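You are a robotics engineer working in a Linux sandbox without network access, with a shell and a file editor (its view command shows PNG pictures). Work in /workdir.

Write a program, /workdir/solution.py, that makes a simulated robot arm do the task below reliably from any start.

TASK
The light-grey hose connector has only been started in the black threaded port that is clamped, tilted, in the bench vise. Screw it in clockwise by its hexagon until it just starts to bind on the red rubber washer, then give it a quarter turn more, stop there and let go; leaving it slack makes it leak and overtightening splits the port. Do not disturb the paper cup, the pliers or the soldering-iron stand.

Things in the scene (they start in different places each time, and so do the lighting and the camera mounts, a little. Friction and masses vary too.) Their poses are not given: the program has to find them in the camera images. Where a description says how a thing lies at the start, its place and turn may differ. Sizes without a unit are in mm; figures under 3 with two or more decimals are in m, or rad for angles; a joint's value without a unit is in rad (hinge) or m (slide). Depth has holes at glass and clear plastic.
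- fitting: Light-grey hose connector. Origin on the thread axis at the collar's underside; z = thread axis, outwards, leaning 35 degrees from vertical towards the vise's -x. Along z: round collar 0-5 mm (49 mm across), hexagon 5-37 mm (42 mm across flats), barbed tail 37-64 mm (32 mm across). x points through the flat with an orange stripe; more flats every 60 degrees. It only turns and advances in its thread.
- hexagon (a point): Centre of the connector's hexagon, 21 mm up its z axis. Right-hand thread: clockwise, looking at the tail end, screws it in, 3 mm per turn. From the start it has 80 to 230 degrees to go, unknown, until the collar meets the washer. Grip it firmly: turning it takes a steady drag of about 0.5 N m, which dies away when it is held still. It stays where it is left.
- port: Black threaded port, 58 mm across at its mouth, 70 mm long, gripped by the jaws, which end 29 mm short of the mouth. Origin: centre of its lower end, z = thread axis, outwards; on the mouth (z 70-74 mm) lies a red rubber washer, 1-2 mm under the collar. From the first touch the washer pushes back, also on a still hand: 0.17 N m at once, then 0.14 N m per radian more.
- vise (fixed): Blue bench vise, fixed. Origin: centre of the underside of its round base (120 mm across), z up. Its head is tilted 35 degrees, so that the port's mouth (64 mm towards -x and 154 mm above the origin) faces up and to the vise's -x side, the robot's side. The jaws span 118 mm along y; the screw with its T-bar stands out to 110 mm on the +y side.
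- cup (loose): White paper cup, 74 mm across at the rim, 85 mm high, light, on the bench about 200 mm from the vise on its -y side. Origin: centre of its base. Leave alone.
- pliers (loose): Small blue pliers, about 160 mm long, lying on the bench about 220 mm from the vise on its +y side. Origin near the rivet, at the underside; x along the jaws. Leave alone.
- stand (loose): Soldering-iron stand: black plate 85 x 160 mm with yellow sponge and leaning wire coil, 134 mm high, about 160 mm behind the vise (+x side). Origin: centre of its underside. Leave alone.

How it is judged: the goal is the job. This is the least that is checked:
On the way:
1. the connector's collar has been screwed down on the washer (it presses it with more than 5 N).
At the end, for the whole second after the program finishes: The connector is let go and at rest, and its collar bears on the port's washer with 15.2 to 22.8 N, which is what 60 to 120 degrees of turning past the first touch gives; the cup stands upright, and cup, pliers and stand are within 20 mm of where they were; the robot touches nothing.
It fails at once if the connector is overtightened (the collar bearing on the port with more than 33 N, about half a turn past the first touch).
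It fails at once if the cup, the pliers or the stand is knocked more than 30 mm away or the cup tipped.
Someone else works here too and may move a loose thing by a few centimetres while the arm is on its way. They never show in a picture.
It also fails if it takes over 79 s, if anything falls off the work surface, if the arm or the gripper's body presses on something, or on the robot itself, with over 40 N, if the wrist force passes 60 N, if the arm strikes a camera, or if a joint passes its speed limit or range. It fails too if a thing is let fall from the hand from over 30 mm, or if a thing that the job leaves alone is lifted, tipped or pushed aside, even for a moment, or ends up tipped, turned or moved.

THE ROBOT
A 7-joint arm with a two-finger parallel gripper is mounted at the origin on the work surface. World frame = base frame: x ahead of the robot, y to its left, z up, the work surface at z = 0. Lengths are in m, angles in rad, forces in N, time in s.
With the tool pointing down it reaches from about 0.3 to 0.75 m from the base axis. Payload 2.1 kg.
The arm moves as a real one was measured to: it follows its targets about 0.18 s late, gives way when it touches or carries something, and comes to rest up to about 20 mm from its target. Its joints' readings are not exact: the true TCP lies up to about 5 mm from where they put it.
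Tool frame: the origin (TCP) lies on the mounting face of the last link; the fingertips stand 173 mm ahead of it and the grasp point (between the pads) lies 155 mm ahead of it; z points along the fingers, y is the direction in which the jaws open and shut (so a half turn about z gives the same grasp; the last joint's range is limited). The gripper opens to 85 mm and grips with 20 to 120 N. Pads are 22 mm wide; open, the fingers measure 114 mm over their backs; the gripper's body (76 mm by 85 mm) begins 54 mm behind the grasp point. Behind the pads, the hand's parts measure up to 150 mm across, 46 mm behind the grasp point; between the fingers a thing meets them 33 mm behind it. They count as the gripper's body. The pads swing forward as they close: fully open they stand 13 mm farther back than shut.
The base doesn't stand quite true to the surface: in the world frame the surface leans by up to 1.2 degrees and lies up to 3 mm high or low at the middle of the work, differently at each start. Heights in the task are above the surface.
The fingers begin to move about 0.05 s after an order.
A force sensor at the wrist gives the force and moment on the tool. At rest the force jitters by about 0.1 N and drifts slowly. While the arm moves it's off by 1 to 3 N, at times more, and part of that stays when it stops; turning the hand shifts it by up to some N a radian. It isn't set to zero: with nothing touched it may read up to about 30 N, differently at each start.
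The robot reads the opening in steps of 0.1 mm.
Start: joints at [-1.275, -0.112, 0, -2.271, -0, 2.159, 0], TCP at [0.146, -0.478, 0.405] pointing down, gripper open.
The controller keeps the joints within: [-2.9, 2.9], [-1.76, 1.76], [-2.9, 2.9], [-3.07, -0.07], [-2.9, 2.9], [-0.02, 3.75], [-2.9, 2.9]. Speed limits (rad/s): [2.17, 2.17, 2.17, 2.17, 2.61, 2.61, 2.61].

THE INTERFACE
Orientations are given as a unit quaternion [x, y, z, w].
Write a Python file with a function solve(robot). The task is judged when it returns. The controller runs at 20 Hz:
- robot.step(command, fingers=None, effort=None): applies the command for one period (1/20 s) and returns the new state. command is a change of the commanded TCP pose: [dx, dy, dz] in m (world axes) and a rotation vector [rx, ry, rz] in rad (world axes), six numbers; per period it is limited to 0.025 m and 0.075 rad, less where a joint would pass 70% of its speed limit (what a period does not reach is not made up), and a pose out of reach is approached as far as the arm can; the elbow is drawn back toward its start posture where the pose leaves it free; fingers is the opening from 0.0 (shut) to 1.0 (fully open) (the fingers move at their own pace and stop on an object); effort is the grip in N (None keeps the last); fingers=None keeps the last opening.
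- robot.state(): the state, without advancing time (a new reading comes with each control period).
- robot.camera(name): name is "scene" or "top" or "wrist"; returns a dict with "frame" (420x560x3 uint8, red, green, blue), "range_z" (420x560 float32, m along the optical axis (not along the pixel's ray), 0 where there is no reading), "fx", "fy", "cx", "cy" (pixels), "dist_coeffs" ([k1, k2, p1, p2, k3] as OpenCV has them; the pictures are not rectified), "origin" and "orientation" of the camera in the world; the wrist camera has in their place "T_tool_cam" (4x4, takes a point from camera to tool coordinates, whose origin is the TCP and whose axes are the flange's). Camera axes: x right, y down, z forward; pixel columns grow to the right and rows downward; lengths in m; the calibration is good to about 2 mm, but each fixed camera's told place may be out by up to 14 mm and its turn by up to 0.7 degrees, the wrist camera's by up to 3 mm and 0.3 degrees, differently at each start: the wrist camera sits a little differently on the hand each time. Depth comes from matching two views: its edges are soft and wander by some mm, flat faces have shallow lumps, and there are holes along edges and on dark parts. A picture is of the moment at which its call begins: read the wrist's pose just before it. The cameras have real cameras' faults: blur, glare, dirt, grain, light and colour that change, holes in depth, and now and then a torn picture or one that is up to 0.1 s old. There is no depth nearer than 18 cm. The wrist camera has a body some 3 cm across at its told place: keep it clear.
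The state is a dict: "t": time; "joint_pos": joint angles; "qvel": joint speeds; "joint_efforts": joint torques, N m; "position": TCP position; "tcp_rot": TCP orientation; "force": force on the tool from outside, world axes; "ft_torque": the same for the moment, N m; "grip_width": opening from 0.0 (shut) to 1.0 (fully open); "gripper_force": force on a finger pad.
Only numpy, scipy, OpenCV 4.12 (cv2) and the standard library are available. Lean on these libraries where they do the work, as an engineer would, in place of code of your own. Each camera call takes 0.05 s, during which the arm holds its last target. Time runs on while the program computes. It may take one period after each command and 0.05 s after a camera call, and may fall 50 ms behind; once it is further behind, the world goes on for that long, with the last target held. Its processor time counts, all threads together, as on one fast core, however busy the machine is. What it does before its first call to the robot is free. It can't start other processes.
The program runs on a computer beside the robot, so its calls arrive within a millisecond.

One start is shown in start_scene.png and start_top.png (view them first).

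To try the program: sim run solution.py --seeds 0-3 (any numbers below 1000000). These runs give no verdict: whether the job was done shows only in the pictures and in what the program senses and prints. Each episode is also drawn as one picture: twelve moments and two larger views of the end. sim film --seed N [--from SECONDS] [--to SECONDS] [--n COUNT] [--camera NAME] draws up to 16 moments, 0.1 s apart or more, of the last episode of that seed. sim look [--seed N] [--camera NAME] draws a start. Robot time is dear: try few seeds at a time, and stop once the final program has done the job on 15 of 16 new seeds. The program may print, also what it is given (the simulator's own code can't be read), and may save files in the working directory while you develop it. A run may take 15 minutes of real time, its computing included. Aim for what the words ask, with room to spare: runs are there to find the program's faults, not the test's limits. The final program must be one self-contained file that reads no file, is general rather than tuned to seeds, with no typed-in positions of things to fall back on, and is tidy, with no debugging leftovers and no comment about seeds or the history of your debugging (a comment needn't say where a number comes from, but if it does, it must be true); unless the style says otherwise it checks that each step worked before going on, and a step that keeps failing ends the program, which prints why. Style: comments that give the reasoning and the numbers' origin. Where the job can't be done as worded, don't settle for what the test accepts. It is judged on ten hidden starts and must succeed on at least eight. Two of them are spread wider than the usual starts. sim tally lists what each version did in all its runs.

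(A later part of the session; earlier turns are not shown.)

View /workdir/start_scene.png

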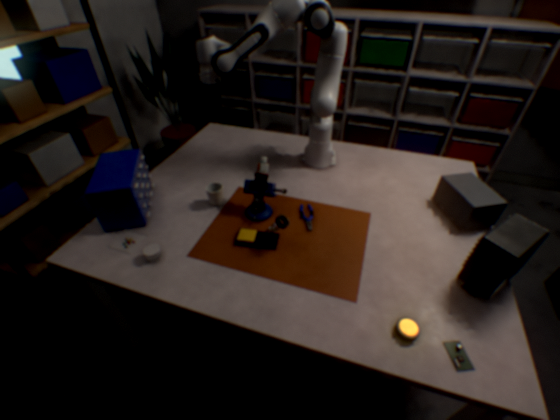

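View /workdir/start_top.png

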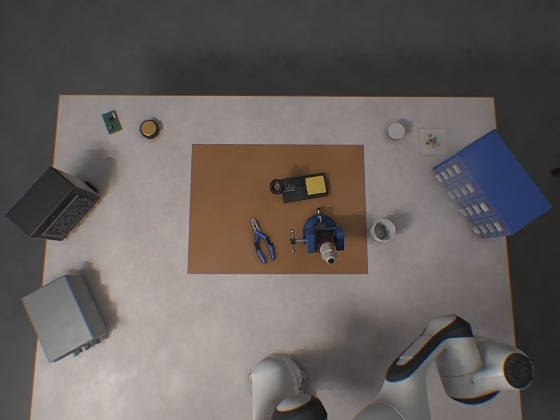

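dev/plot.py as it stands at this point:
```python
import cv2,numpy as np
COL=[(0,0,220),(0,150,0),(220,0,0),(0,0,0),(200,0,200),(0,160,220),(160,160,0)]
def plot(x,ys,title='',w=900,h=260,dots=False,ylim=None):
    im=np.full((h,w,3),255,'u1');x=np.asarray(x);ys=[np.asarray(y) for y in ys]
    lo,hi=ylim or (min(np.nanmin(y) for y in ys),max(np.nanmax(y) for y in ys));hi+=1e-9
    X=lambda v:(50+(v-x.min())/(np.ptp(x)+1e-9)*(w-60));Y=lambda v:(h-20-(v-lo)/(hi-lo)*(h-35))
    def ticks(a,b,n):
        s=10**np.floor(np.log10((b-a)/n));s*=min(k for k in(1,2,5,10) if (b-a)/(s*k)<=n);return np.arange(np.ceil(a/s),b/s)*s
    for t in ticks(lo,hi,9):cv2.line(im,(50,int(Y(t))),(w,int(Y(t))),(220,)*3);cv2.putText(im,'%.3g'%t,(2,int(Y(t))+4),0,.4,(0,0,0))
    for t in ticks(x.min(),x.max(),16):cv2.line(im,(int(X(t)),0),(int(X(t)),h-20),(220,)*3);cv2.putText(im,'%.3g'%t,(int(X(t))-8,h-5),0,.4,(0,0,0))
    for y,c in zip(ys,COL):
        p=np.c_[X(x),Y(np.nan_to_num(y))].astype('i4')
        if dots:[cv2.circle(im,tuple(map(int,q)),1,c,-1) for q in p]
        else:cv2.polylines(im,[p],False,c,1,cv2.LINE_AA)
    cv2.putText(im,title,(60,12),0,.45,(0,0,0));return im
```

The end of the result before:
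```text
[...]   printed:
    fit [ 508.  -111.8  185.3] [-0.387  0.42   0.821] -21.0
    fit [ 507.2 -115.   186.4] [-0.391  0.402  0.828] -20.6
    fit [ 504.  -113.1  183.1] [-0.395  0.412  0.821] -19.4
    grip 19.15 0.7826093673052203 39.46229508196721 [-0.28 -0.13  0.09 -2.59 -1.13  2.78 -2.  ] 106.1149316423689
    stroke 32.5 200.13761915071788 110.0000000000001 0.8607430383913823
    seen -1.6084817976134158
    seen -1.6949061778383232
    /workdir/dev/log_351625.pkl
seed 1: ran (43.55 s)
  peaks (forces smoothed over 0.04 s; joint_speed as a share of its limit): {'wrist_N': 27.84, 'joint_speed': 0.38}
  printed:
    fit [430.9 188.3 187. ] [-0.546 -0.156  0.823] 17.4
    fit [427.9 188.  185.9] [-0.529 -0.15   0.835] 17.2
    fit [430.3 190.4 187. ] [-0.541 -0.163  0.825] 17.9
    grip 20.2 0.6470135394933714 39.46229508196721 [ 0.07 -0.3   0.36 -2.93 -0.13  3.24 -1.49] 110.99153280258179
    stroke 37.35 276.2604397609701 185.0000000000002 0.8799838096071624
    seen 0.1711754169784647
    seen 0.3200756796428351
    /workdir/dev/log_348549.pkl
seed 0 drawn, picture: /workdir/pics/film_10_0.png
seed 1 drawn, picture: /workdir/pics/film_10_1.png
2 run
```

```bash
cd /workdir; cat > dev/v4.py <<'E'
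import pickle,sys,cv2,numpy as np
from plot import plot
from scipy.spatial.transform import Rotation as R
cols=[]
for f in sys.argv[1:]:
    d=pickle.load(open('dev/log_%s.pkl'%f,'rb'));g=lambda k:np.array([l[k] for l in d['log']])
    t=g('t');r=R.from_quat(g('tcp_rot'));W=g('load');m=t>t[np.argmax(g('grip_width')<.9)]-3
    n,o,q=[x for x in d['fits'] if x[0]>=3][0];fr=R.from_quat(q);fi=fr.inv()
    y=(fi*r).apply([0,1,0]);ang=np.degrees(np.unwrap(-np.arctan2(y[:,1],y[:,0])))
    p=fi.apply(g('point')-o)*1e3-[0,0,36];z=(fi*r).apply([0,0,1])
    M=fi.apply(W[:,3:]);F=fi.apply(W[:,:3])
    w=1850//len(sys.argv[1:])
    cols.append(np.vstack([plot(t[m],[M[m,2]],f+' Mz',w=w,h=330),plot(t[m],F[m].T,'F',w=w),plot(t[m],M[m,:2].T,'Mxy',w=w,h=200),plot(t[m],p[m].T,'pos',w=w,h=200,ylim=(-8,8)),plot(t[m],np.degrees(z[m,:2]).T,'tilt',w=w,h=200),plot(t[m],[ang[m]-ang[m][70]],'ang',w=w,h=160),plot(t[m],[g('grip_width')[m]*85],'w',w=w,h=160,ylim=(36,48)),plot(t[m],g('joint_pos')[m].T,'q',w=w,h=200)]))
cv2.imwrite('dev/a.png',np.hstack(cols))
E
python3 dev/v4.py 351625 348549
```

View /workdir/dev/a.png

View /workdir/pics/film_10_1.png

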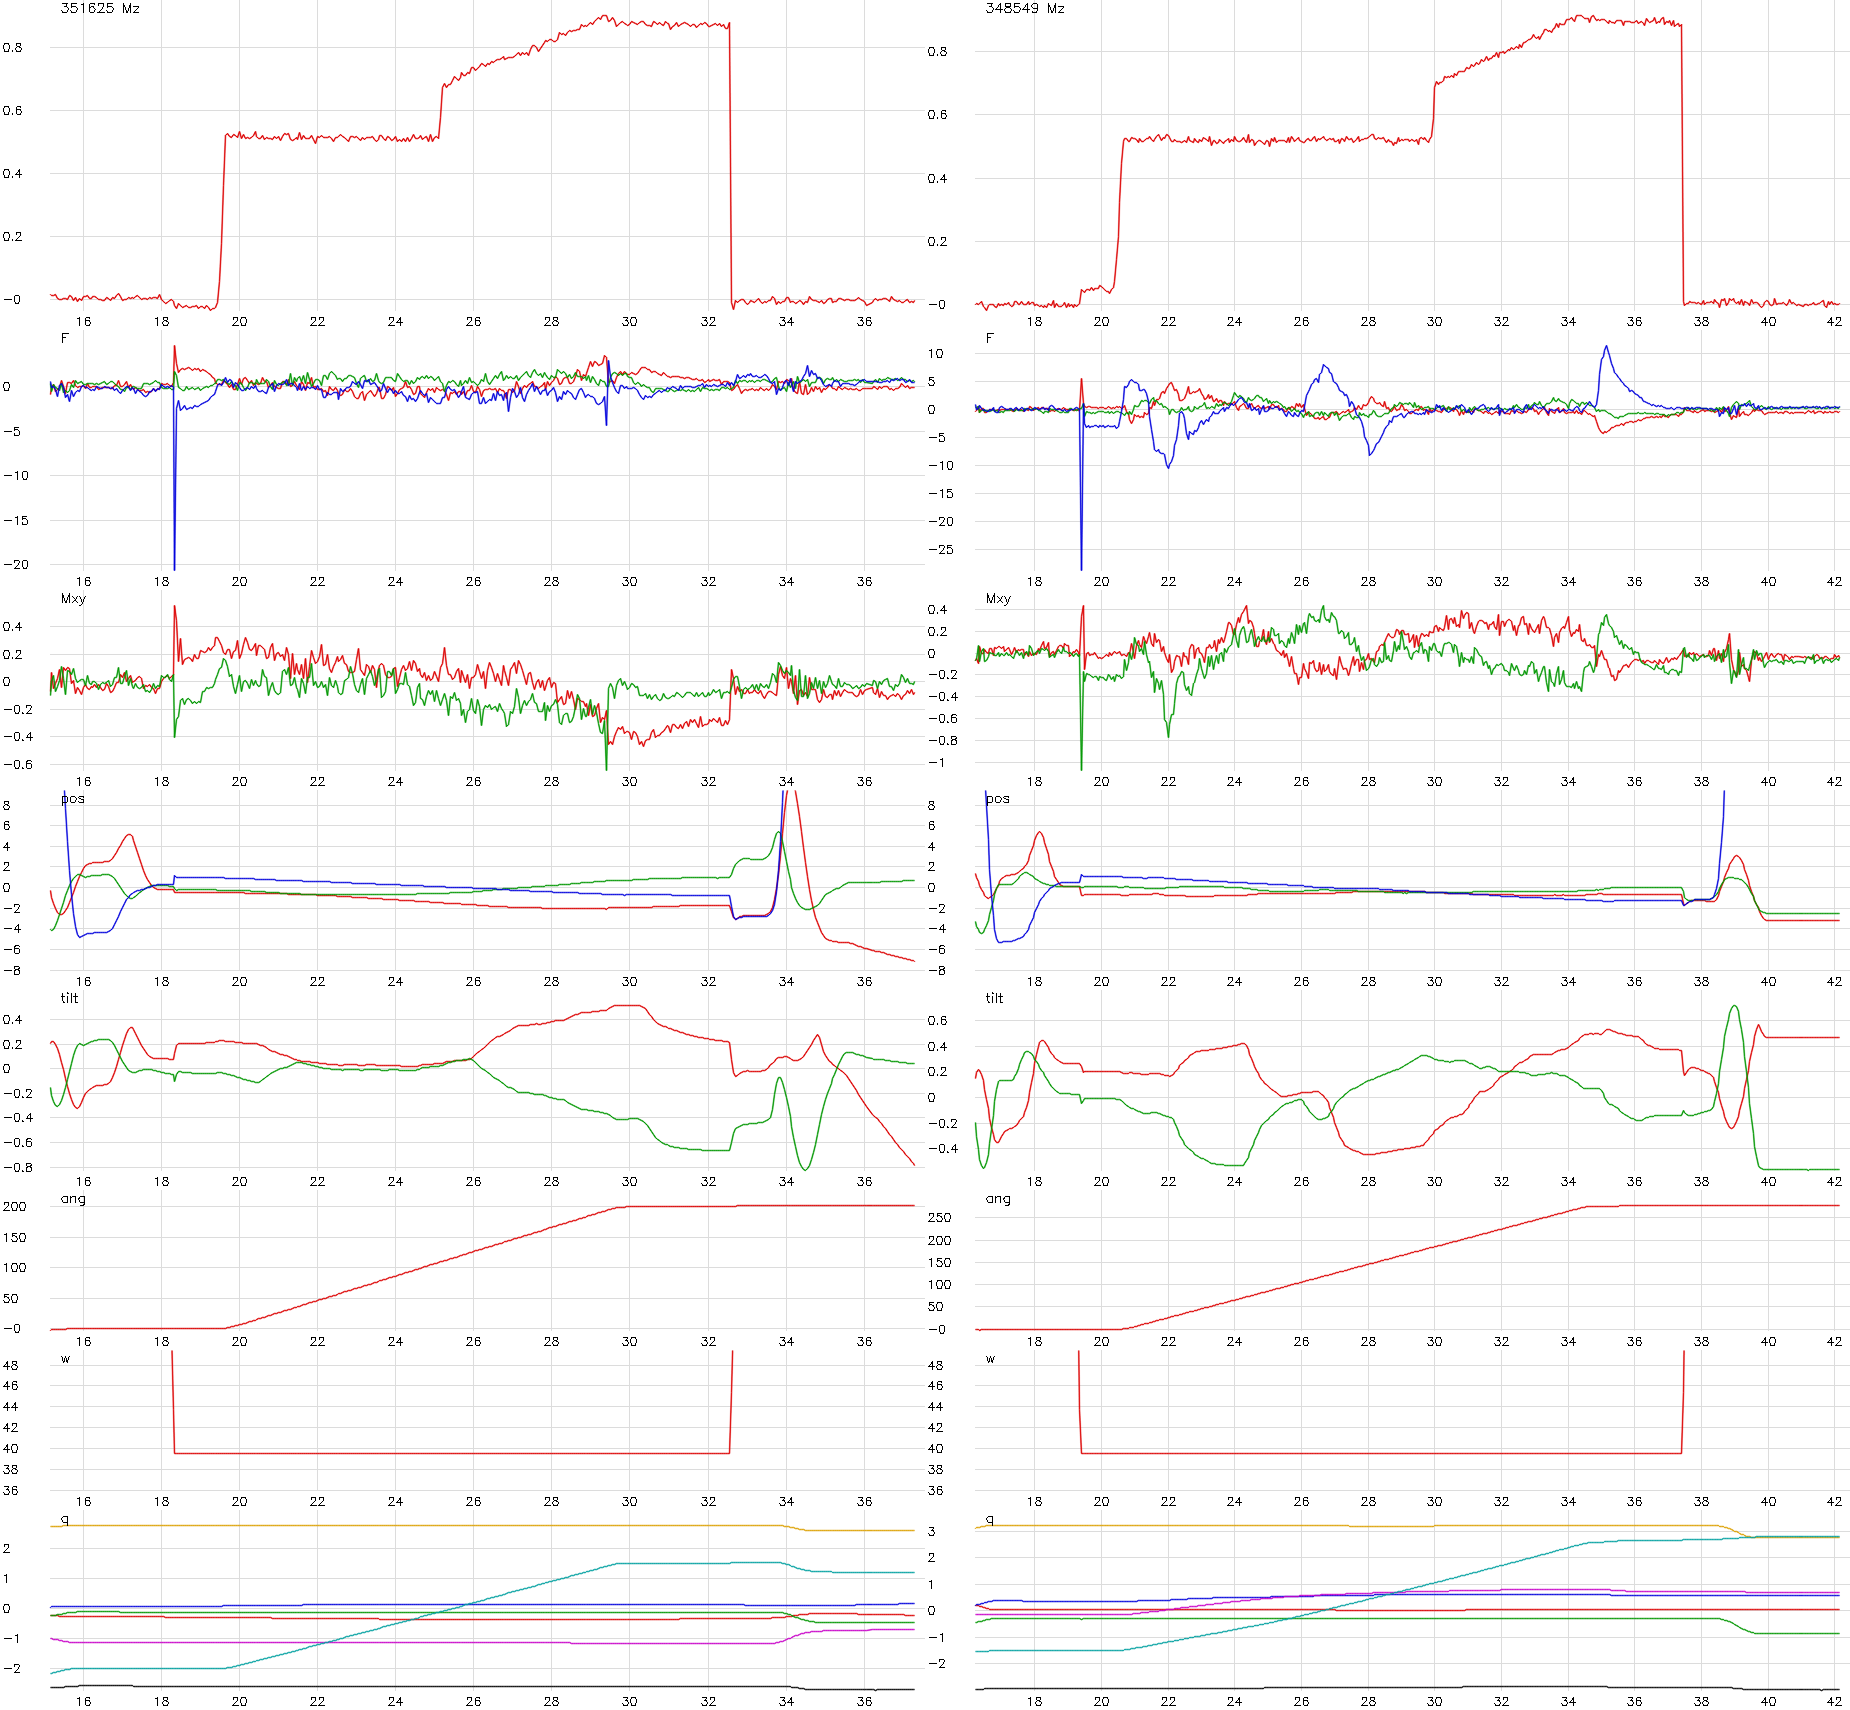

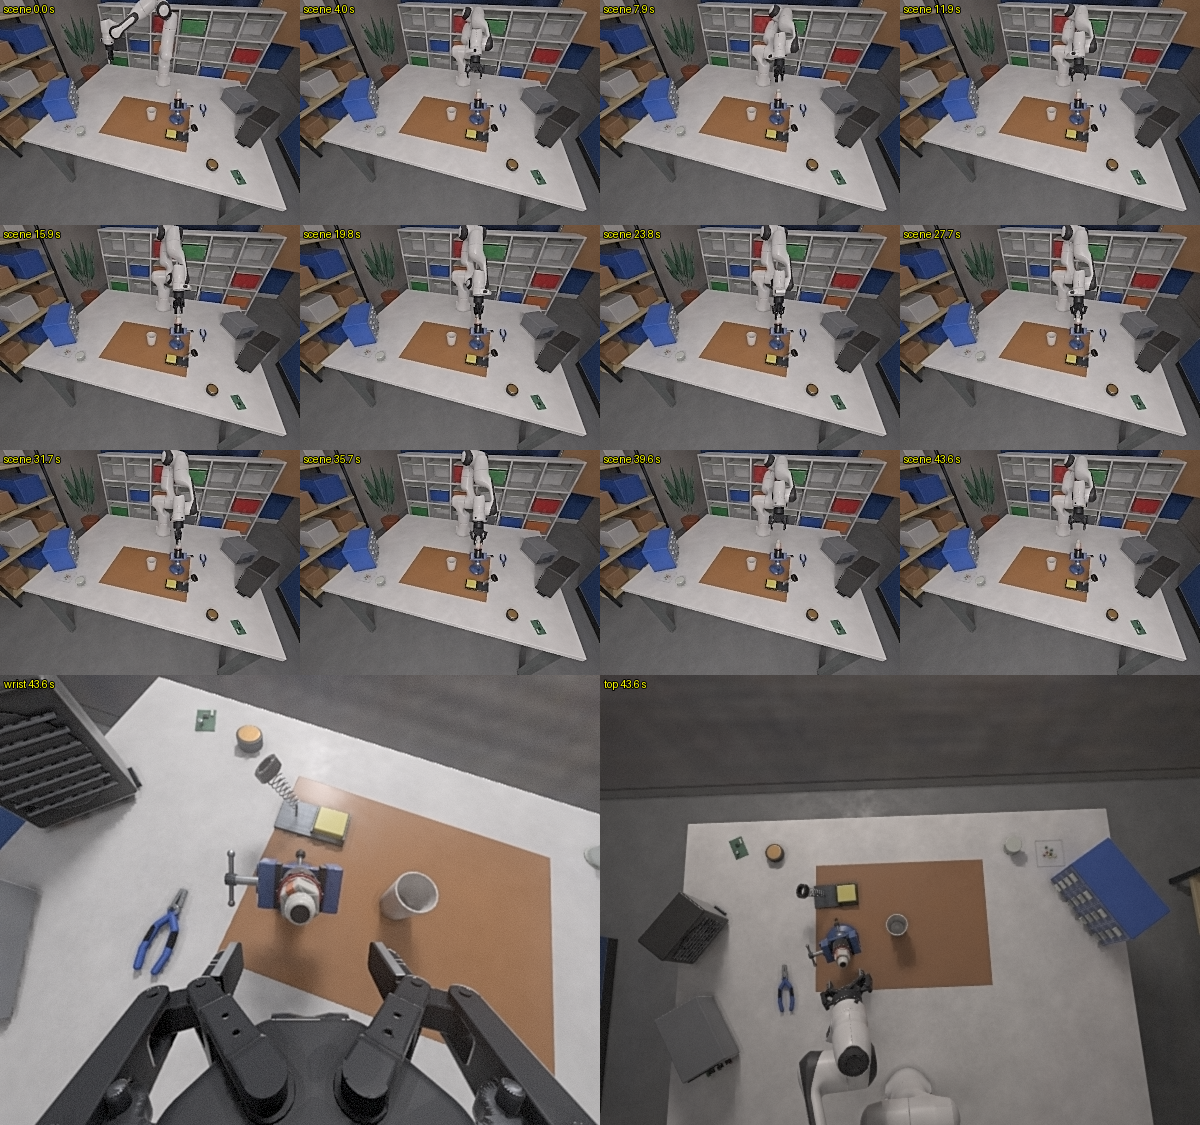

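```bash
cd /workdir; cat solution.py > dev/p2.py; cat >> dev/p2.py <<'E'
import pickle
def solve(robot):
    c=robot.camera('top');g=find_vise(c)
    pickle.dump(c,open('/workdir/dev/top_%d.pkl'%int(abs(c['origin'][0])*1e6),'wb'))
    if g is None: print('RES none');return
    t=on_axis(g,TAIL_END);a=g.frame.apply(UP);b=np.arctan2(t[1],t[0]);y=np.arctan2(-a[1],-a[0])
    print('RES',t.round(3),'r',np.hypot(*t[:2]).round(3),'bear',round(b/DEG),'yaw',round(y/DEG),'rel',round((y-b)/DEG))
E
sim run dev/p2.py --seeds 4-35 | grep -E "RES|^seed.*ran|rror" | paste - - | cut -c1-130
```

```text
seed 4: ran (1.35 s)	    RES [0.557 0.028 0.192] r 0.557 bear 3 yaw 9 rel 6
seed 5: ran (1.35 s)	    RES [0.399 0.146 0.196] r 0.425 bear 20 yaw -14 rel -34
seed 6: ran (1.35 s)	    RES [0.461 0.013 0.209] r 0.461 bear 2 yaw -14 rel -15
seed 7: ran (1.35 s)	    RES [0.614 0.124 0.209] r 0.627 bear 11 yaw -31 rel -43
seed 8: ran (1.35 s)	    RES [0.494 0.247 0.215] r 0.553 bear 27 yaw 5 rel -22
seed 9: ran (1.35 s)	    RES [ 0.591 -0.148  0.208] r 0.609 bear -14 yaw 30 rel 44
seed 10: ran (1.35 s)	    RES [0.482 0.011 0.203] r 0.482 bear 1 yaw 2 rel 1
seed 11: ran (1.35 s)	    RES [0.435 0.146 0.204] r 0.459 bear 19 yaw -21 rel -39
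seed 12: ran (1.35 s)	    RES [0.394 0.167 0.201] r 0.428 bear 23 yaw 13 rel -10
seed 13: ran (1.35 s)	    RES [0.532 0.064 0.211] r 0.536 bear 7 yaw 1 rel -6
seed 14: ran (1.35 s)	    RES [ 0.465 -0.09   0.211] r 0.474 bear -11 yaw 36 rel 47
seed 15: ran (1.35 s)	    RES [0.601 0.073 0.211] r 0.605 bear 7 yaw -4 rel -11
seed 16: ran (1.35 s)	    RES [0.42  0.083 0.206] r 0.429 bear 11 yaw -4 rel -15
seed 17: ran (1.35 s)	    RES [ 0.414 -0.154  0.204] r 0.441 bear -20 yaw -8 rel 12
seed 18: ran (1.35 s)	    RES [0.503 0.021 0.193] r 0.504 bear 2 yaw -14 rel -16
seed 19: ran (1.35 s)	    RES [0.594 0.146 0.206] r 0.612 bear 14 yaw -50 rel -64
seed 20: ran (1.35 s)	    RES [ 0.462 -0.112  0.211] r 0.476 bear -14 yaw 9 rel 22
seed 21: ran (1.35 s)	    RES [0.475 0.049 0.219] r 0.478 bear 6 yaw -8 rel -14
seed 22: ran (1.35 s)	    RES [ 0.557 -0.111  0.211] r 0.568 bear -11 yaw -3 rel 8
seed 23: ran (1.35 s)	    RES [ 0.553 -0.043  0.205] r 0.555 bear -4 yaw -17 rel -13
seed 24: ran (1.35 s)	    RES [0.498 0.006 0.195] r 0.498 bear 1 yaw -19 rel -19
seed 25: ran (1.35 s)	    RES [ 0.415 -0.148  0.197] r 0.44 bear -20 yaw -23 rel -4
seed 26: ran (1.35 s)	    RES [ 0.553 -0.182  0.199] r 0.582 bear -18 yaw 27 rel 45
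seed 27: ran (1.35 s)	    RES [ 0.481 -0.078  0.213] r 0.487 bear -9 yaw 23 rel 32
seed 28: ran (1.35 s)	    RES [0.394 0.12  0.209] r 0.412 bear 17 yaw -27 rel -44
seed 29: ran (1.35 s)	    RES [0.535 0.122 0.194] r 0.549 bear 13 yaw -7 rel -20
seed 30: ran (1.35 s)	    RES [ 0.529 -0.108  0.193] r 0.54 bear -12 yaw 6 rel 18
seed 31: ran (1.35 s)	    RES [ 0.604 -0.067  0.207] r 0.608 bear -6 yaw 15 rel 21
seed 32: ran (1.35 s)	    RES [0.563 0.042 0.214] r 0.564 bear 4 yaw -32 rel -36
seed 33: ran (1.35 s)	    RES [0.457 0.067 0.21 ] r 0.462 bear 8 yaw -36 rel -44
seed 34: ran (1.35 s)	    RES [0.523 0.055 0.209] r 0.526 bear 6 yaw -8 rel -14
seed 35: ran (1.35 s)	    RES [ 0.453 -0.107  0.218] r 0.466 bear -13 yaw 41 rel 55
```

```bash
cd /workdir; cat > solution.py <<'E'
"""Screw the hose connector down on its washer, give it a quarter turn more, let go.

1. The top camera's depth gives the vise's rough place and heading.
2. The wrist camera looks from three sides; a solid model fitted to its depth gives the
   thread axis and the flats. Rolling between the views also calibrates the force sensor.
3. The hand grips the hexagon along the axis and turns it at a steady pace, yielding to
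   side loads. The first touch shows as a step in the torque about the axis.
4. It stops 90 degrees past the step (with a new grip if the wrist runs out of travel),
   lets go, and looks whether the flats stand where the hand left them.

Units are m, rad, N and s. A "level" is a distance up the thread axis from the collar's
underside. Turning angles count clockwise seen from the tail, which is a positive roll
about the tool's z and so a rising last joint ("wrist").
"""
from collections import deque, namedtuple

import numpy as np
from scipy import ndimage
from scipy.optimize import least_squares
from scipy.spatial.transform import Rotation as Rot

MM = 1e-3
DEG = np.pi / 180
UP = np.array([0.0, 0.0, 1.0])
NONE = np.zeros(3)

# From the task's description of the parts.
LEAN = 35 * DEG
SECTOR = 60 * DEG
HEX_FLATS = 42 * MM
TAIL_END = 64 * MM
JAW_TOP = -34.5 * MM        # 29 (jaws to mouth) + 4 (washer) + 1.5 (gap) under the collar
TAIL_HEIGHT = 211 * MM      # above the bench: mouth at 154, plus (4 + 1.5 + 64) cos 35
PITCH = 3 * MM / (2 * np.pi)
WASHER_STEP = 0.17          # N m at the first touch
WASHER_RATE = 0.14          # N m per radian after it
EARLIEST_TOUCH = 80 * DEG
LATEST_TOUCH = 230 * DEG
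QUARTER_TURN = 90 * DEG

# From the description of the robot.
DT = 0.05
LAG_STEPS = 4               # the arm follows about 0.18 s late
GRASP_AHEAD = 155 * MM
FULL_OPENING = 85 * MM

# Levels of the grasp point. The hand meets a thing 33 mm behind that point, so gripping at
# 36 clears the tail's end (64) by 5 mm and lays some 15 mm of the pads on the flats.
GRIP_LEVEL = 36 * MM
HOVER_LEVEL = 55 * MM       # the open hand can roll here, with room for the arm's sag
VIEW_LEVEL = 120 * MM       # puts the tail about 0.2 m from the camera; depth ends at 0.18

GRIP_FORCE = 100            # across a 22 mm pad this resists 2.2 N m; the job takes 0.9
TURN_SPEED = 20 * DEG       # one torque sample per degree; 16 s for the longest job
WRIST_FIRST, WRIST_LAST = -2.65, 2.75   # inside the joint's range of +-2.9
TRIES = 3

# Origin and axes as the task defines them, except that x may point through any flat.
Fitting = namedtuple("Fitting", "origin frame")


class Failure(Exception):
    """A step did not work; the message says why."""


# ------------------------------------------------------------------ geometry

def wrap(angle, period):
    return (angle + period / 2) % period - period / 2


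def cap(vector, limit):
    return vector * min(1.0, limit / (np.linalg.norm(vector) + 1e-12))


def bearing(vector):
    return np.arctan2(vector[1], vector[0])


def about_z(angle):
    return Rot.from_rotvec(UP * angle)


def swing(start, end):
    """The shortest rotation that takes one direction to another."""
    return Rot.align_vectors([end], [start])[0]


def leaning_frame(heading):
    """The vise head's frame: z along the thread, y across the jaws."""
    return Rot.from_euler("ZY", [heading, -LEAN])


def on_axis(fitting, level):
    return fitting.origin + fitting.frame.apply(UP * level)


def facing(fitting, rot):
    """The hand orientation nearest to rot that points down the thread axis."""
    return swing(rot.apply(UP), -fitting.frame.apply(UP)) * rot


def clockwise(fitting, direction):
    """The angle from the fitting's x to a direction, clockwise seen from the tail."""
    return -bearing(fitting.frame.inv().apply(direction))


# ------------------------------------------------------------------ vision
# Only depth is used: the light varies from murk to glare, the shapes do not.

def back_project(picture):
    """Camera-frame points per pixel (the top and wrist cameras report no distortion)."""
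    depth = picture["range_z"]
    v, u = np.indices(depth.shape)
    return np.dstack([(u - picture["cx"]) / picture["fx"] * depth,
                      (v - picture["cy"]) / picture["fy"] * depth, depth])


def find_vise(picture):
    """The connector's rough pose from the top camera, or None."""
    valid = picture["range_z"] > 0
    turn = Rot.from_quat(picture["orientation"]).as_matrix()
    points = back_project(picture) @ turn.T + picture["origin"]

    # Heights are taken from a fitted plane, as the bench leans and the camera's pose is off.
    bench = points[valid & (np.abs(points[..., 2]) < 0.05)][::40]
    if len(bench) < 200:
        return None
    rows = np.c_[bench[:, :2], np.ones(len(bench))]
    plane = least_squares(lambda w: rows @ w - bench[:, 2], NONE, jac=lambda w: rows,
                          loss="cauchy", f_scale=5 * MM).x
    height = np.where(valid, points[..., 2] - points[..., :2] @ plane[:2] - plane[2], 0)

    # Of the things taller than the cup (85 mm), the vise is the compact one that comes to a
    # small peak at the tail's height; boxes as tall have broad tops. Closing bridges holes.
    tall = height > 0.09
    labels, count = ndimage.label(ndimage.binary_closing(tall, iterations=2))
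    candidates = []
    for label in range(1, count + 1):
        blob = tall & (labels == label)
        if blob.sum() < 200:    # the vise covers about 900 pixels
            continue
        p, h = points[blob], height[blob]
        top = np.percentile(h, 98)
        peak = h > top - 15 * MM
        tip = np.median(p[peak], axis=0)
        near = np.linalg.norm(p[:, :2] - tip[:2], axis=1) < 0.11
        if abs(top - TAIL_HEIGHT) < 25 * MM and peak.mean() < 0.3 and near.mean() > 0.6:
            # The tail leans to the vise's -x, so the rest of the head lies to its +x.
            frame = leaning_frame(bearing(p[near & ~peak].mean(axis=0) - tip))
            candidates.append((abs(top - TAIL_HEIGHT), Fitting(tip - frame.apply(UP * TAIL_END), frame)))
    return min(candidates, key=lambda c: c[0])[1] if candidates else None


def model_distance(points, phase):
    """Signed distance in mm to the connector, port and jaw tops, with a flat at angle phase."""
    x, y, z = points.T / MM
    r = np.hypot(x, y)

    def prism(side, low, high):
        end = np.maximum(low - z, z - high)
        return np.minimum(np.maximum(side, end), 0) + np.hypot(np.maximum(side, 0), np.maximum(end, 0))

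    return np.min([prism(r - 15, 0, 64),        # tail: its barbs (radius 16) blur to about 15
                   prism(r * np.cos(wrap(np.arctan2(y, x) - phase, SECTOR)) - 21, 0, 37),
                   prism(r - 24.5, -5, 5),      # collar, carried down over the gap
                   prism(r - 29, -40, -1.5),    # washer and port
                   np.where(r > 31, z - JAW_TOP / MM, np.inf)], axis=0)


def fit_fitting(points, guess):
    """Fit the model to world points near the guess; None if they do not bear it out."""
    axis = guess.frame.apply(UP)
    frame = leaning_frame(bearing(-axis))
    frame = swing(frame.apply(UP), axis) * frame

    # Start from the tail's end face, the outermost surface along the axis. From a guess
    # 20 mm out the fit could otherwise settle one step up or down the stepped shape.
    local = frame.inv().apply(points - guess.origin)
    column = local[(np.hypot(local[:, 0], local[:, 1]) < 0.05) & (np.abs(local[:, 2] - 0.04) < 0.06)]
    if len(column) < 500:       # a good view has some 2000 points on the model
        return None
    end_face = column[np.abs(column[:, 2] - np.percentile(column[:, 2], 93)) < 5 * MM]
    origin = guess.origin + frame.apply(np.median(end_face, axis=0) - UP * TAIL_END)
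    points = points[np.linalg.norm(points - origin, axis=1) < 0.1]

    # The flat jaw tops, 90 mm apart and square to the thread, steady the axis's direction.
    # They are picked loosely at first and closely once the pose is known.
    for jaw_band in (15 * MM, 6 * MM):
        local = frame.inv().apply(points - origin)
        x, y, z = local.T
        on_fitting = (np.hypot(x, y) < 36 * MM) & (z > -15 * MM) & (z < 80 * MM)
        on_jaws = ((np.abs(x) < 22 * MM) & (np.abs(np.abs(y) - 45 * MM) < 8 * MM)
                   & (np.abs(z - JAW_TOP) < jaw_band))
        if on_fitting.sum() < 500 or on_jaws.sum() < 50:
            return None
        used = local[on_fitting | on_jaws]

        def residual(v):    # v: shift (3), tilt (2), phase of the flats
            return model_distance(Rot.from_rotvec([v[3], v[4], 0]).inv().apply(used - v[:3]), v[5])

        phase = min(np.arange(0, SECTOR, 5 * DEG),
                    key=lambda a: np.log1p(model_distance(used, a) ** 2).sum())
        fit = least_squares(residual, [0, 0, 0, 0, 0, phase], loss="cauchy",
                            x_scale=[MM, MM, MM, DEG, DEG, 3 * DEG], ftol=1e-4, max_nfev=30)
        origin = origin + frame.apply(fit.x[:3])
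        frame = frame * Rot.from_rotvec([fit.x[3], fit.x[4], 0])

    # True fits leave a median residual near 0.6 mm, false ones over 1.1 mm (measured).
    lean = np.arccos(frame.apply(UP)[2])
    if np.median(np.abs(fit.fun)) > 0.95 or abs(lean - LEAN) > 5 * DEG:
        return None
    return Fitting(origin, frame * about_z(fit.x[5]))


def flats_angle(fitting, other):
    """How far the other pose's flats are turned clockwise, within +-30 degrees."""
    return wrap(clockwise(fitting, other.frame.apply([1, 0, 0])), SECTOR)


def consensus(fits):
    """The mean of the largest group of fits that agree, or None if no two do."""
    # Views differ by up to twice the camera's 3 mm mounting error, plus the fit's own.
    groups = [[b for b in fits if np.linalg.norm(a.origin - b.origin) < 10 * MM
               and abs(flats_angle(a, b)) < 8 * DEG] for a in fits]
    group = max(groups, key=len, default=[])
    if len(group) < 2:
        return None
    first = group[0]
    frames = [f.frame * about_z(clockwise(first, f.frame.apply([1, 0, 0])) - flats_angle(first, f))
              for f in group]   # each renumbered so that its x is through the same flat
    return Fitting(np.mean([f.origin for f in group], axis=0), Rot.concatenate(frames).mean())


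# ------------------------------------------------------------------ arm

class Arm:
    """Moves the grasp point, either along a path or yielding to what the hand holds."""

    def __init__(self, robot):
        self.robot = robot
        self.free_air = []      # (terms, reading) of the force sensor with nothing touched
        self.bias = None
        self.read(robot.state())
        self.idle_force = self.state["force"].copy()
        self.anchor()

    def read(self, state):
        self.state = state
        self.rot = Rot.from_quat(state["tcp_rot"])
        self.lever = self.rot.apply(UP * GRASP_AHEAD)
        self.point = state["position"] + self.lever
        self.wrist = state["joint_pos"][6]
        self.opening = state["grip_width"] * FULL_OPENING
        self.reading = self.rot.inv().apply([state["force"], state["ft_torque"]]).ravel()
        self.terms = np.r_[1, self.rot.inv().apply(UP)[:2]]

    def send(self, shift, turn, **grip):
        """One period: shift the grasp point's target and turn the hand about it."""
        self.read(self.robot.step(np.r_[shift - np.cross(turn, self.lever), turn], **grip))

    def wait(self, seconds):
        for _ in range(round(seconds / DT)):
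            self.send(NONE, NONE)

    # In the tool's frame the unloaded sensor reads a constant plus terms linear in the
    # direction of gravity. About the tool's z these swing by up to 0.15 N m as the leaning
    # hand rolls, as much as the washer's step; fitting them leaves about 0.01 N m (measured).

    def calibrate(self):
        terms, readings = map(np.array, zip(*self.free_air))
        self.bias = np.linalg.lstsq(terms, readings, rcond=None)[0]

    def tare(self):
        """Take out the drift since the calibration."""
        errors = []
        for _ in range(6):
            self.wait(DT)
            errors.append(self.reading - self.terms @ self.bias)
        self.bias[0] += np.mean(errors, axis=0)

    def load(self):
        """Force on the hand and moment about the grasp point, in world axes."""
        force, moment = self.rot.apply((self.reading - self.terms @ self.bias).reshape(2, 3))
        return force, moment - np.cross(self.lever, force)

    def anchor(self):
        """Start the next path from where the hand is."""
        self.path = deque([(self.point, self.rot)] * LAG_STEPS, maxlen=LAG_STEPS)

    def track(self, point, rot):
        """One period along a path in free air."""
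        # Left alone the arm rests up to 20 mm off, so the error against where it should be by
        # now is fed back; 0.12 a period is about the most that a four-period lag takes calmly.
        (due_point, due_rot), (last_point, last_rot) = self.path[0], self.path[-1]
        shift = point - last_point + 0.12 * cap(due_point - self.point, 15 * MM)
        turn = ((rot * last_rot.inv()).as_rotvec()
                + 0.12 * cap((due_rot * self.rot.inv()).as_rotvec(), 3 * DEG))
        self.path.append((point, rot))
        self.send(shift, turn)
        self.free_air.append((self.terms, self.reading))
        # 25 N is above the sensor's shift with the hand's turn and below the 40 N allowed.
        if np.linalg.norm(self.state["force"] - self.idle_force) > 25:
            raise Failure("the hand ran into something")

    def move(self, point, rot, roll=0.0, speed=0.3):
        """Go smoothly to a pose and roll about the tool's z, which may exceed half a turn."""
        start_point, start_rot = self.path[-1]
        turn = (rot * start_rot.inv()).as_rotvec()
        # 1.25 rad/s stays under the controller's 0.075 rad a period. A cosine ramp peaks at
        # pi/2 times its mean speed.
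        seconds = max(np.linalg.norm(point - start_point) / speed,
                      (np.linalg.norm(turn) + abs(roll)) / 1.25) * np.pi / 2
        for f in (1 - np.cos(np.linspace(0, np.pi, int(seconds / DT) + 5)[1:])) / 2:
            self.track(start_point + f * (point - start_point),
                       Rot.from_rotvec(f * turn) * start_rot * about_z(f * roll))

    def settle(self, tolerance, patience):
        """Close in on the path's end; returns the distance that is left."""
        point, rot = self.path[-1]
        for step in range(LAG_STEPS + round(patience / DT)):
            self.track(point, rot)
            miss = np.linalg.norm(point - self.point)
            if step >= LAG_STEPS and miss < tolerance and (rot * self.rot.inv()).magnitude() < DEG:
                break
        return miss

    def comply(self, axis, roll=0.0, **grip):
        """One period with the hand on the connector: screw it by roll, yield to other loads."""
        force, moment = self.load()
        # The thread fixes the hand's place better than vision does, so the hand follows the
        # force (1 mm/s per N). Its tilt follows the side moment (0.03 rad/s per N m) and is
        # drawn to the seen axis. Both are slow beside the arm's lag, which keeps them stable.
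        shift = DT * MM * force - axis * PITCH * roll
        tilt = DT * 0.03 * (moment - axis * (moment @ axis)) + 0.04 * np.cross(self.rot.apply(UP), -axis)
        self.send(shift, tilt - axis * roll, **grip)


# ------------------------------------------------------------------ finding the connector

def look(arm, guess):
    """The connector's pose from two wrist pictures that agree, or None."""
    arm.wait(0.15)      # a picture may be 0.1 s old
    fits = []
    for _ in range(2 * TRIES):
        state = arm.robot.state()
        picture = arm.robot.camera("wrist")
        depth, mount = picture["range_z"], picture["T_tool_cam"]
        near = back_project(picture)[(depth > 0) & (depth < 0.42)]      # the jaws are at 0.3 m
        in_tool = near @ mount[:3, :3].T + mount[:3, 3]
        fit = fit_fitting(Rot.from_quat(state["tcp_rot"]).apply(in_tool) + state["position"], guess)
        if fit:
            fits.append(fit)
        if agreed := consensus(fits):
            return agreed
    return None


def view(arm, guess, wrist):
    """Look down the guessed axis with the last joint at about the given angle."""
    arm.move(on_axis(guess, VIEW_LEVEL), facing(guess, arm.rot), roll=wrist - arm.wrist)
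    arm.settle(3 * MM, patience=0.8)
    return look(arm, guess)


def go_to_vise(arm):
    """Find the vise from above and bring the hand over it; returns the rough pose."""
    for _ in range(2 * TRIES):
        if guess := find_vise(arm.robot.camera("top")):
            break
    else:
        raise Failure("the top camera does not show the vise")
    # The fingertips travel 0.1 m above the tail, the tallest thing near the path, and swing
    # round the base rather than cutting in towards it.
    goal = on_axis(guess, VIEW_LEVEL)
    goal[2] = TAIL_HEIGHT + 0.12
    half = about_z((bearing(goal) - bearing(arm.point)) / 2)
    halfway = half.apply(arm.point)
    halfway[2] = goal[2]
    arrival = facing(guess, half * half * arm.rot)
    arm.move(halfway, half * arm.rot)
    arm.move(goal, arrival)
    return guess


def locate(arm, guess):
    """The connector's exact pose. Also calibrates the force sensor."""
    # The camera sits 80 mm off the tool's axis, so rolling shows it other sides, and over
    # views a third of a turn apart its mounting error cancels. The last view leaves the wrist
    # wound back for screwing.
    fits = []
    for wrist in (0.0, 2.0, -2.0):
        if fit := view(arm, guess, wrist):
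            fits.append(fit)
            guess = fit
        if wrist == 0.0:
            arm.free_air.clear()    # keep only samples at the lean that the job has
    arm.calibrate()
    for wrist in (-1.0, 1.0):
        if not consensus(fits) and (fit := view(arm, guess, wrist)):
            fits.append(fit)
    if fitting := consensus(fits):
        return fitting
    raise Failure("the wrist camera's views do not agree on the connector")


# ------------------------------------------------------------------ screwing it in

class Screwing:
    """Grips and turns the connector, keeping count of its angle and the torque it took."""

    def __init__(self, arm, fitting):
        self.arm = arm
        self.fitting = fitting      # as it stood at the start
        self.axis = fitting.frame.apply(UP)
        self.turned = 0.0
        self.touch = None           # the angle of the first touch, once it is felt
        self.angles, self.torques = [], []

    def point(self, level):
        return on_axis(self.fitting, level - PITCH * self.turned)

    def hand_angle(self):
        return clockwise(self.fitting, self.arm.rot.apply([0, 1, 0]))

    def on_flats(self):
        # Squeezed on the flats the opening reads 2.5 mm under size (measured); the corners
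        # are 6.5 mm wider than the flats and the tail is 10 mm narrower.
        return abs(self.arm.opening - (HEX_FLATS - 2.5 * MM)) < 2.5 * MM

    def grip(self, wrist):
        """Take the first pair of flats that the last joint meets from the given angle up."""
        arm = self.arm
        for _ in range(TRIES):
            roll = wrist - arm.wrist
            roll += (self.turned - self.hand_angle() - roll) % SECTOR
            rot = facing(self.fitting, arm.rot)
            arm.move(self.point(HOVER_LEVEL), rot, roll=roll, speed=0.1)
            arm.settle(2 * MM, patience=0.8)
            arm.move(self.point(GRIP_LEVEL), rot * about_z(roll), speed=0.025)
            if arm.settle(MM, patience=2.0) < 4 * MM:
                arm.tare()
                # The pads meet the flats slowly and lightly, so that the hand can centre
                # itself; snapping shut jolts the wrist by up to 30 N (measured).
                for opening in np.r_[[52] * 6, np.arange(52, 36, -1.0)] * MM:
                    arm.comply(self.axis, fingers=opening / FULL_OPENING, effort=20)
                for effort in np.r_[np.linspace(20, GRIP_FORCE, 8), [GRIP_FORCE] * 6]:
                    arm.comply(self.axis, fingers=0.0, effort=effort)
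                if self.on_flats():
                    return
            self.let_go(VIEW_LEVEL)
            self.check_flats()
        raise Failure("could not get a grip on the hexagon's flats")

    def let_go(self, level):
        """Open the fingers and draw back along the axis."""
        arm = self.arm
        for _ in range(16):
            arm.comply(self.axis, fingers=1.0)
        if arm.opening < 70 * MM:
            raise Failure("the fingers do not open")
        arm.anchor()
        arm.move(self.point(level), facing(self.fitting, arm.rot), speed=0.12)

    def check_flats(self):
        """From the viewing level, see that the connector has turned with the hand."""
        self.arm.settle(3 * MM, patience=0.5)
        seen = look(self.arm, self.fitting) or view(self.arm, self.fitting, 0.0)
        if not seen:
            raise Failure("the wrist camera no longer shows the connector")
        slip = wrap(self.turned - flats_angle(self.fitting, seen), SECTOR)
        if abs(slip) > 10 * DEG:    # the flats are seen to about 2 degrees
            raise Failure(f"the flats stand {slip / DEG:.0f} degrees from where the hand left them")
        return slip

    def find_touch(self):
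        """The angle at which steady drag plus the washer's step and ramp best fit the torques."""
        # The search starts well before the earliest touch and needs 8 samples past a step.
        touches = np.arange(EARLIEST_TOUCH / 2, self.turned - 8 * DEG, DEG / 2)
        if not len(touches):
            return None
        past = np.array(self.angles) - touches[:, None]
        # Taking the variance fits the drag, which differs from start to start. The washer
        # must explain over half of the scatter; every new sample tests the verdict afresh.
        scatter = np.var(self.torques - (past > 0) * (WASHER_STEP + WASHER_RATE * past), axis=1)
        return touches[scatter.argmin()] if scatter.min() < np.var(self.torques) / 2 else None

    def to_go(self):
        return np.inf if self.touch is None else self.touch + QUARTER_TURN - self.turned

    def turn(self, roll):
        self.arm.comply(self.axis, roll)
        self.turned += wrap(self.hand_angle() - self.turned, SECTOR)
        if not self.on_flats():
            raise Failure("the fingers slipped off the flats")
        if np.linalg.norm(self.arm.load()[0]) > 45:     # the wrist may take 60 N
            raise Failure("the connector pushes the hand aside with over 45 N")

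    def stroke(self):
        """Turn until the job is done or the last joint runs out of travel."""
        start, speed = self.turned, 0.0
        # The arm runs on by its lag after the commands end.
        while self.to_go() > speed * LAG_STEPS * DT and self.arm.wrist < WRIST_LAST:
            speed = min(speed + TURN_SPEED / 10, TURN_SPEED)
            self.turn(speed * DT)
            if self.turned > start + 10 * DEG:      # up to speed, so the drag is steady
                self.angles.append(self.turned)
                self.torques.append(self.arm.load()[1] @ self.axis)
                self.touch = self.find_touch()
            self.check_progress()
        for _ in range(10):
            self.turn(0.0)

    def check_progress(self):
        """Stop short of splitting the port should the touch go unnoticed."""
        if self.touch is None and self.turned > LATEST_TOUCH + 40 * DEG:
            raise Failure("the collar has not met the washer where it must have")
        if len(self.torques) > 30:
            rise = np.median(self.torques[-9:]) - np.median(self.torques[:30])
            if rise > WASHER_STEP + WASHER_RATE * 135 * DEG:    # it splits at about 180
                raise Failure("the connector binds harder than the washer explains")
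        if self.arm.state["t"] > 74:    # 79 s are allowed, and letting go takes 3
            raise Failure("the connector is not home and the time is up")

    def run(self):
        # The first grip gives some 270 degrees of the 170 to 320 needed. From mid range
        # another gives 100 more.
        for wrist in (WRIST_FIRST, 0.0, 0.0):
            self.grip(wrist)
            self.stroke()
            if self.to_go() < 3 * DEG:
                return
            self.let_go(HOVER_LEVEL)
        raise Failure("three grips did not bring the connector home")


def solve(robot):
    arm = Arm(robot)
    try:
        job = Screwing(arm, locate(arm, go_to_vise(arm)))
        try:
            job.run()
        finally:
            job.let_go(VIEW_LEVEL)
        slip = job.check_flats()
    except Failure as why:
        print("Stopped:", why)
        return
    print(f"Done: the collar touched after {job.touch / DEG:.0f} degrees and was turned "
          f"{(job.turned - job.touch) / DEG:.0f} more; the camera agrees within {abs(slip) / DEG:.1f}.")
E
cat > dev/mk.sh <<'E'
cat /workdir/solution.py > /workdir/dev/logged.py
cat >> /workdir/dev/logged.py <<'F'

import pickle
_solve=solve
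_read=Arm.read
LOG=[];PICS=[];FITS=[]
def read(self,s):
    _read(self,s)
    LOG.append(dict(s,load=np.r_[self.load()] if getattr(self,'bias',None) is not None else np.zeros(6),point=self.point,ref=self.path[-1][0] if hasattr(self,'path') else self.point))
Arm.read=read
_loc=locate
def locate(a,g):
    r=_loc(a,g);FITS.append((3,r.origin,r.frame.as_quat()));return r
_look=look
def look(a,g):
    n=len(PICS);r=_look(a,g);print('look',round(a.state['t'],1),len(PICS)-n,a.state['joint_pos'].round(2),'miss',round(np.linalg.norm(a.path[-1][0]-a.point)/MM,1),r and ((on_axis(r,.03)/MM).round(1),r.frame.apply(UP).round(3)));return r
_st=Screwing.stroke
def stroke(s):
    print('grip',round(s.arm.state['t'],1),s.arm.state['joint_pos'].round(2),round(s.arm.opening/MM,1));_st(s)
    A=np.array(s.angles);T=np.array(s.torques);p=A-(s.touch or 99);res=T-(p>0)*(WASHER_STEP+WASHER_RATE*p)
    print('stroke',round(s.arm.state['t'],1),round(s.turned/DEG,1),'drag',res.mean().round(3),'sd',res.std().round(4),'end',T[-5:].mean().round(3),s.arm.state['joint_pos'].round(2))
Screwing.stroke=stroke
class W:
    def __init__(s,r):s.r=r;s.step=r.step;s.state=r.state
    def camera(s,n):
        st=s.r.state();c=s.r.camera(n);PICS.append((n,st,c));return c
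def solve(robot):
    try:_solve(W(robot))
    finally:
        name='/workdir/dev/log_%d.pkl'%int(abs(PICS[0][2]['origin'][0])*1e6);Q=np.array([l['joint_pos'] for l in LOG]);print(name,Q.min(0).round(2),Q.max(0).round(2))
        pickle.dump(dict(log=LOG,pics=PICS,fits=FITS),open(name,'wb'))
F
E
sh dev/mk.sh; sim run dev/logged.py --seeds 12,16,19,28
```

```text
seed 12: ran (42.0 s)
  peaks (forces smoothed over 0.04 s; joint_speed as a share of its limit): {'wrist_N': 18.43, 'joint_speed': 0.67}
  printed:
    look 6.3 6 [ 0.12 -0.8   0.57 -3.06  0.64  2.89 -0.11] miss 3.3 None
    look 10.6 2 [-0.18 -1.    0.92 -2.99  1.16  2.62  1.68] miss 0.4 (array([395.3, 157.4, 182.7]), array([-0.561, -0.132,  0.817]))
    look 15.9 2 [-0.09 -1.1   0.82 -3.06  1.07  2.56 -1.96] miss 0.1 (array([394.1, 155.7, 181.5]), array([-0.567, -0.132,  0.813]))
    grip 23.2 [-0.02 -0.4   0.79 -2.9   1.45  3.18 -2.63] 39.6
    stroke 37.6 271.0 drag 0.518 sd 0.0123 end 0.903 [ 0.01 -0.37  0.76 -2.88  1.51  3.21  2.03]
    look 40.6 2 [-0.29 -1.39  1.03 -3.06  1.34  2.26  2.46] miss 7.6 (array([395.5, 157. , 181.9]), array([-0.563, -0.138,  0.815]))
    Done: the collar touched after 180 degrees and was turned 91 more; the camera agrees within 0.3.
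    /workdir/dev/log_323659.pkl [-1.28 -1.42 -0.   -3.07 -0.    1.94 -2.68] [ 0.13 -0.11  1.03 -2.11  1.74  3.25  2.46]
seed 16: ran (40.4 s)
  peaks (forces smoothed over 0.04 s; joint_speed as a share of its limit): {'wrist_N': 10.83, 'joint_speed': 0.45}
  printed:
    look 5.9 2 [-0.09 -0.81  0.56 -3.05  0.43  2.87 -0.02] miss 4.8 (array([434. ,  92.5, 187.9]), array([-0.574,  0.047,  0.818]))
    look 9.8 2 [-0.34 -1.07  0.93 -2.98  1.    2.58  1.68] miss 0.6 (array([432.6,  90. , 187.5]), array([-0.567,  0.047,  0.822]))
    look 15.2 2 [ 0.09 -0.83  0.27 -3.06 -0.1   2.8  -1.3 ] miss 0.2 (array([431.9,  93.2, 186. ]), array([-0.569,  0.053,  0.821]))
    grip 23.8 [-0.23 -0.41  0.37 -2.94 -0.79  3.15 -2.07] 39.7
    stroke 36.0 227.7 drag 0.517 sd 0.0095 end 0.896 [-0.38 -0.43  0.93 -2.93  0.86  3.18  0.68]
    look 39.0 2 [-0.25 -1.01  0.84 -3.02  0.84  2.65  0.81] miss 8.3 (array([434.5,  90.5, 186.6]), array([-0.574,  0.018,  0.819]))
    Done: the collar touched after 138 degrees and was turned 90 more; the camera agrees within 0.0.
    /workdir/dev/log_337514.pkl [-1.28 -1.07 -0.   -3.07 -0.79  1.94 -2.15] [ 0.1  -0.11  0.93 -2.12  1.    3.21  1.68]
seed 19: ran (41.9 s)
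  peaks (forces smoothed over 0.04 s; joint_speed as a share of its limit): {'wrist_N': 7.76, 'joint_speed': 0.46}
  printed:
    look 6.7 2 [ 0.21  0.11  0.28 -2.09 -0.81  2.18  0.13] miss 3.2 (array([592.3, 125. , 183.9]), array([-0.403,  0.419,  0.814]))
    look 10.2 2 [ 0.4   0.03  0.07 -2.19 -0.8   2.25  2.02] miss 0.7 (array([591.4, 124. , 183.9]), array([-0.398,  0.417,  0.817]))
    look 15.9 2 [ 0.45  0.02  0.02 -2.19 -0.79  2.25 -2.02] miss 0.2 (array([590.9, 125.3, 183.1]), array([-0.398,  0.413,  0.819]))
    grip 23.0 [ 0.47  0.18 -0.11 -2.18 -0.89  2.41 -2.04] 39.8
    stroke 37.5 274.3 drag 0.523 sd 0.0088 end 0.914 [ 0.52  0.18 -0.17 -2.19 -0.9   2.43  2.76]
    look 40.5 2 [ 0.59  0.02 -0.12 -2.2  -0.78  2.25  2.72] miss 3.0 (array([591.6, 123.1, 182. ]), array([-0.427,  0.394,  0.814]))
    Done: the collar touched after 184 degrees and was turned 90 more; the camera agrees within 0.3.
    /workdir/dev/log_348455.pkl [-1.28 -0.3  -0.17 -2.33 -0.9   1.94 -2.05] [ 0.59  0.18  0.66 -1.97  0.07  2.43  2.8 ]
seed 28: ran (54.6 s)
  peaks (forces smoothed over 0.04 s; joint_speed as a share of its limit): {'wrist_N': 13.16, 'joint_speed': 0.43}
  printed:
    look 6.2 2 [ 0.06 -0.76  0.55 -2.92 -0.26  2.58  0.27] miss 2.7 (array([406.5, 102.8, 182.6]), array([-0.492,  0.3  ,  0.817]))
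    look 9.8 2 [ 0.02 -0.79  0.61 -2.91 -0.2   2.5   1.96] miss 1.8 (array([407.2, 104.8, 182.5]), array([-0.492,  0.302,  0.816]))
    look 15.9 2 [ 0.6  -0.64  0.   -2.84 -0.8   2.3  -1.57] miss 2.3 (array([409.4, 102.6, 183.5]), array([-0.5  ,  0.305,  0.81 ]))
    grip 22.2 [ 0.26 -0.39  0.13 -2.84 -1.02  2.61 -1.7 ] 39.9
    stroke 37.2 281.6 drag 0.51 sd 0.0133 end 0.827 [-0.36 -0.56  0.84 -2.91 -0.4   2.85  2.79]
    grip 47.8 [ 0.09 -0.39  0.3  -2.85 -0.95  2.67  1.07] 40.0
    stroke 50.2 312.9 drag 0.511 sd 0.0131 end 0.887 [ 0.05 -0.4   0.34 -2.85 -0.92  2.68  1.6 ]
    look 53.2 2 [ 0.33 -0.69  0.27 -2.89 -0.6   2.42  1.42] miss 5.1 (array([407.4, 103.1, 180.9]), array([-0.492,  0.305,  0.815]))
    Done: the collar touched after 223 degrees and was turned 90 more; the camera agrees within 1.4.
    /workdir/dev/log_338858.pkl [-1.28 -0.95 -0.04 -2.93 -1.03  1.94 -1.73] [ 0.64 -0.11  0.84 -2.11  0.07  2.85  2.82]
seed 12 drawn, picture: /workdir/pics/film_46_12.png
seed 16 drawn, picture: /workdir/pics/film_46_16.png
seed 19 drawn, picture: /workdir/pics/film_46_19.png
seed 28 drawn, picture: /workdir/pics/film_46_28.png
4 run
```

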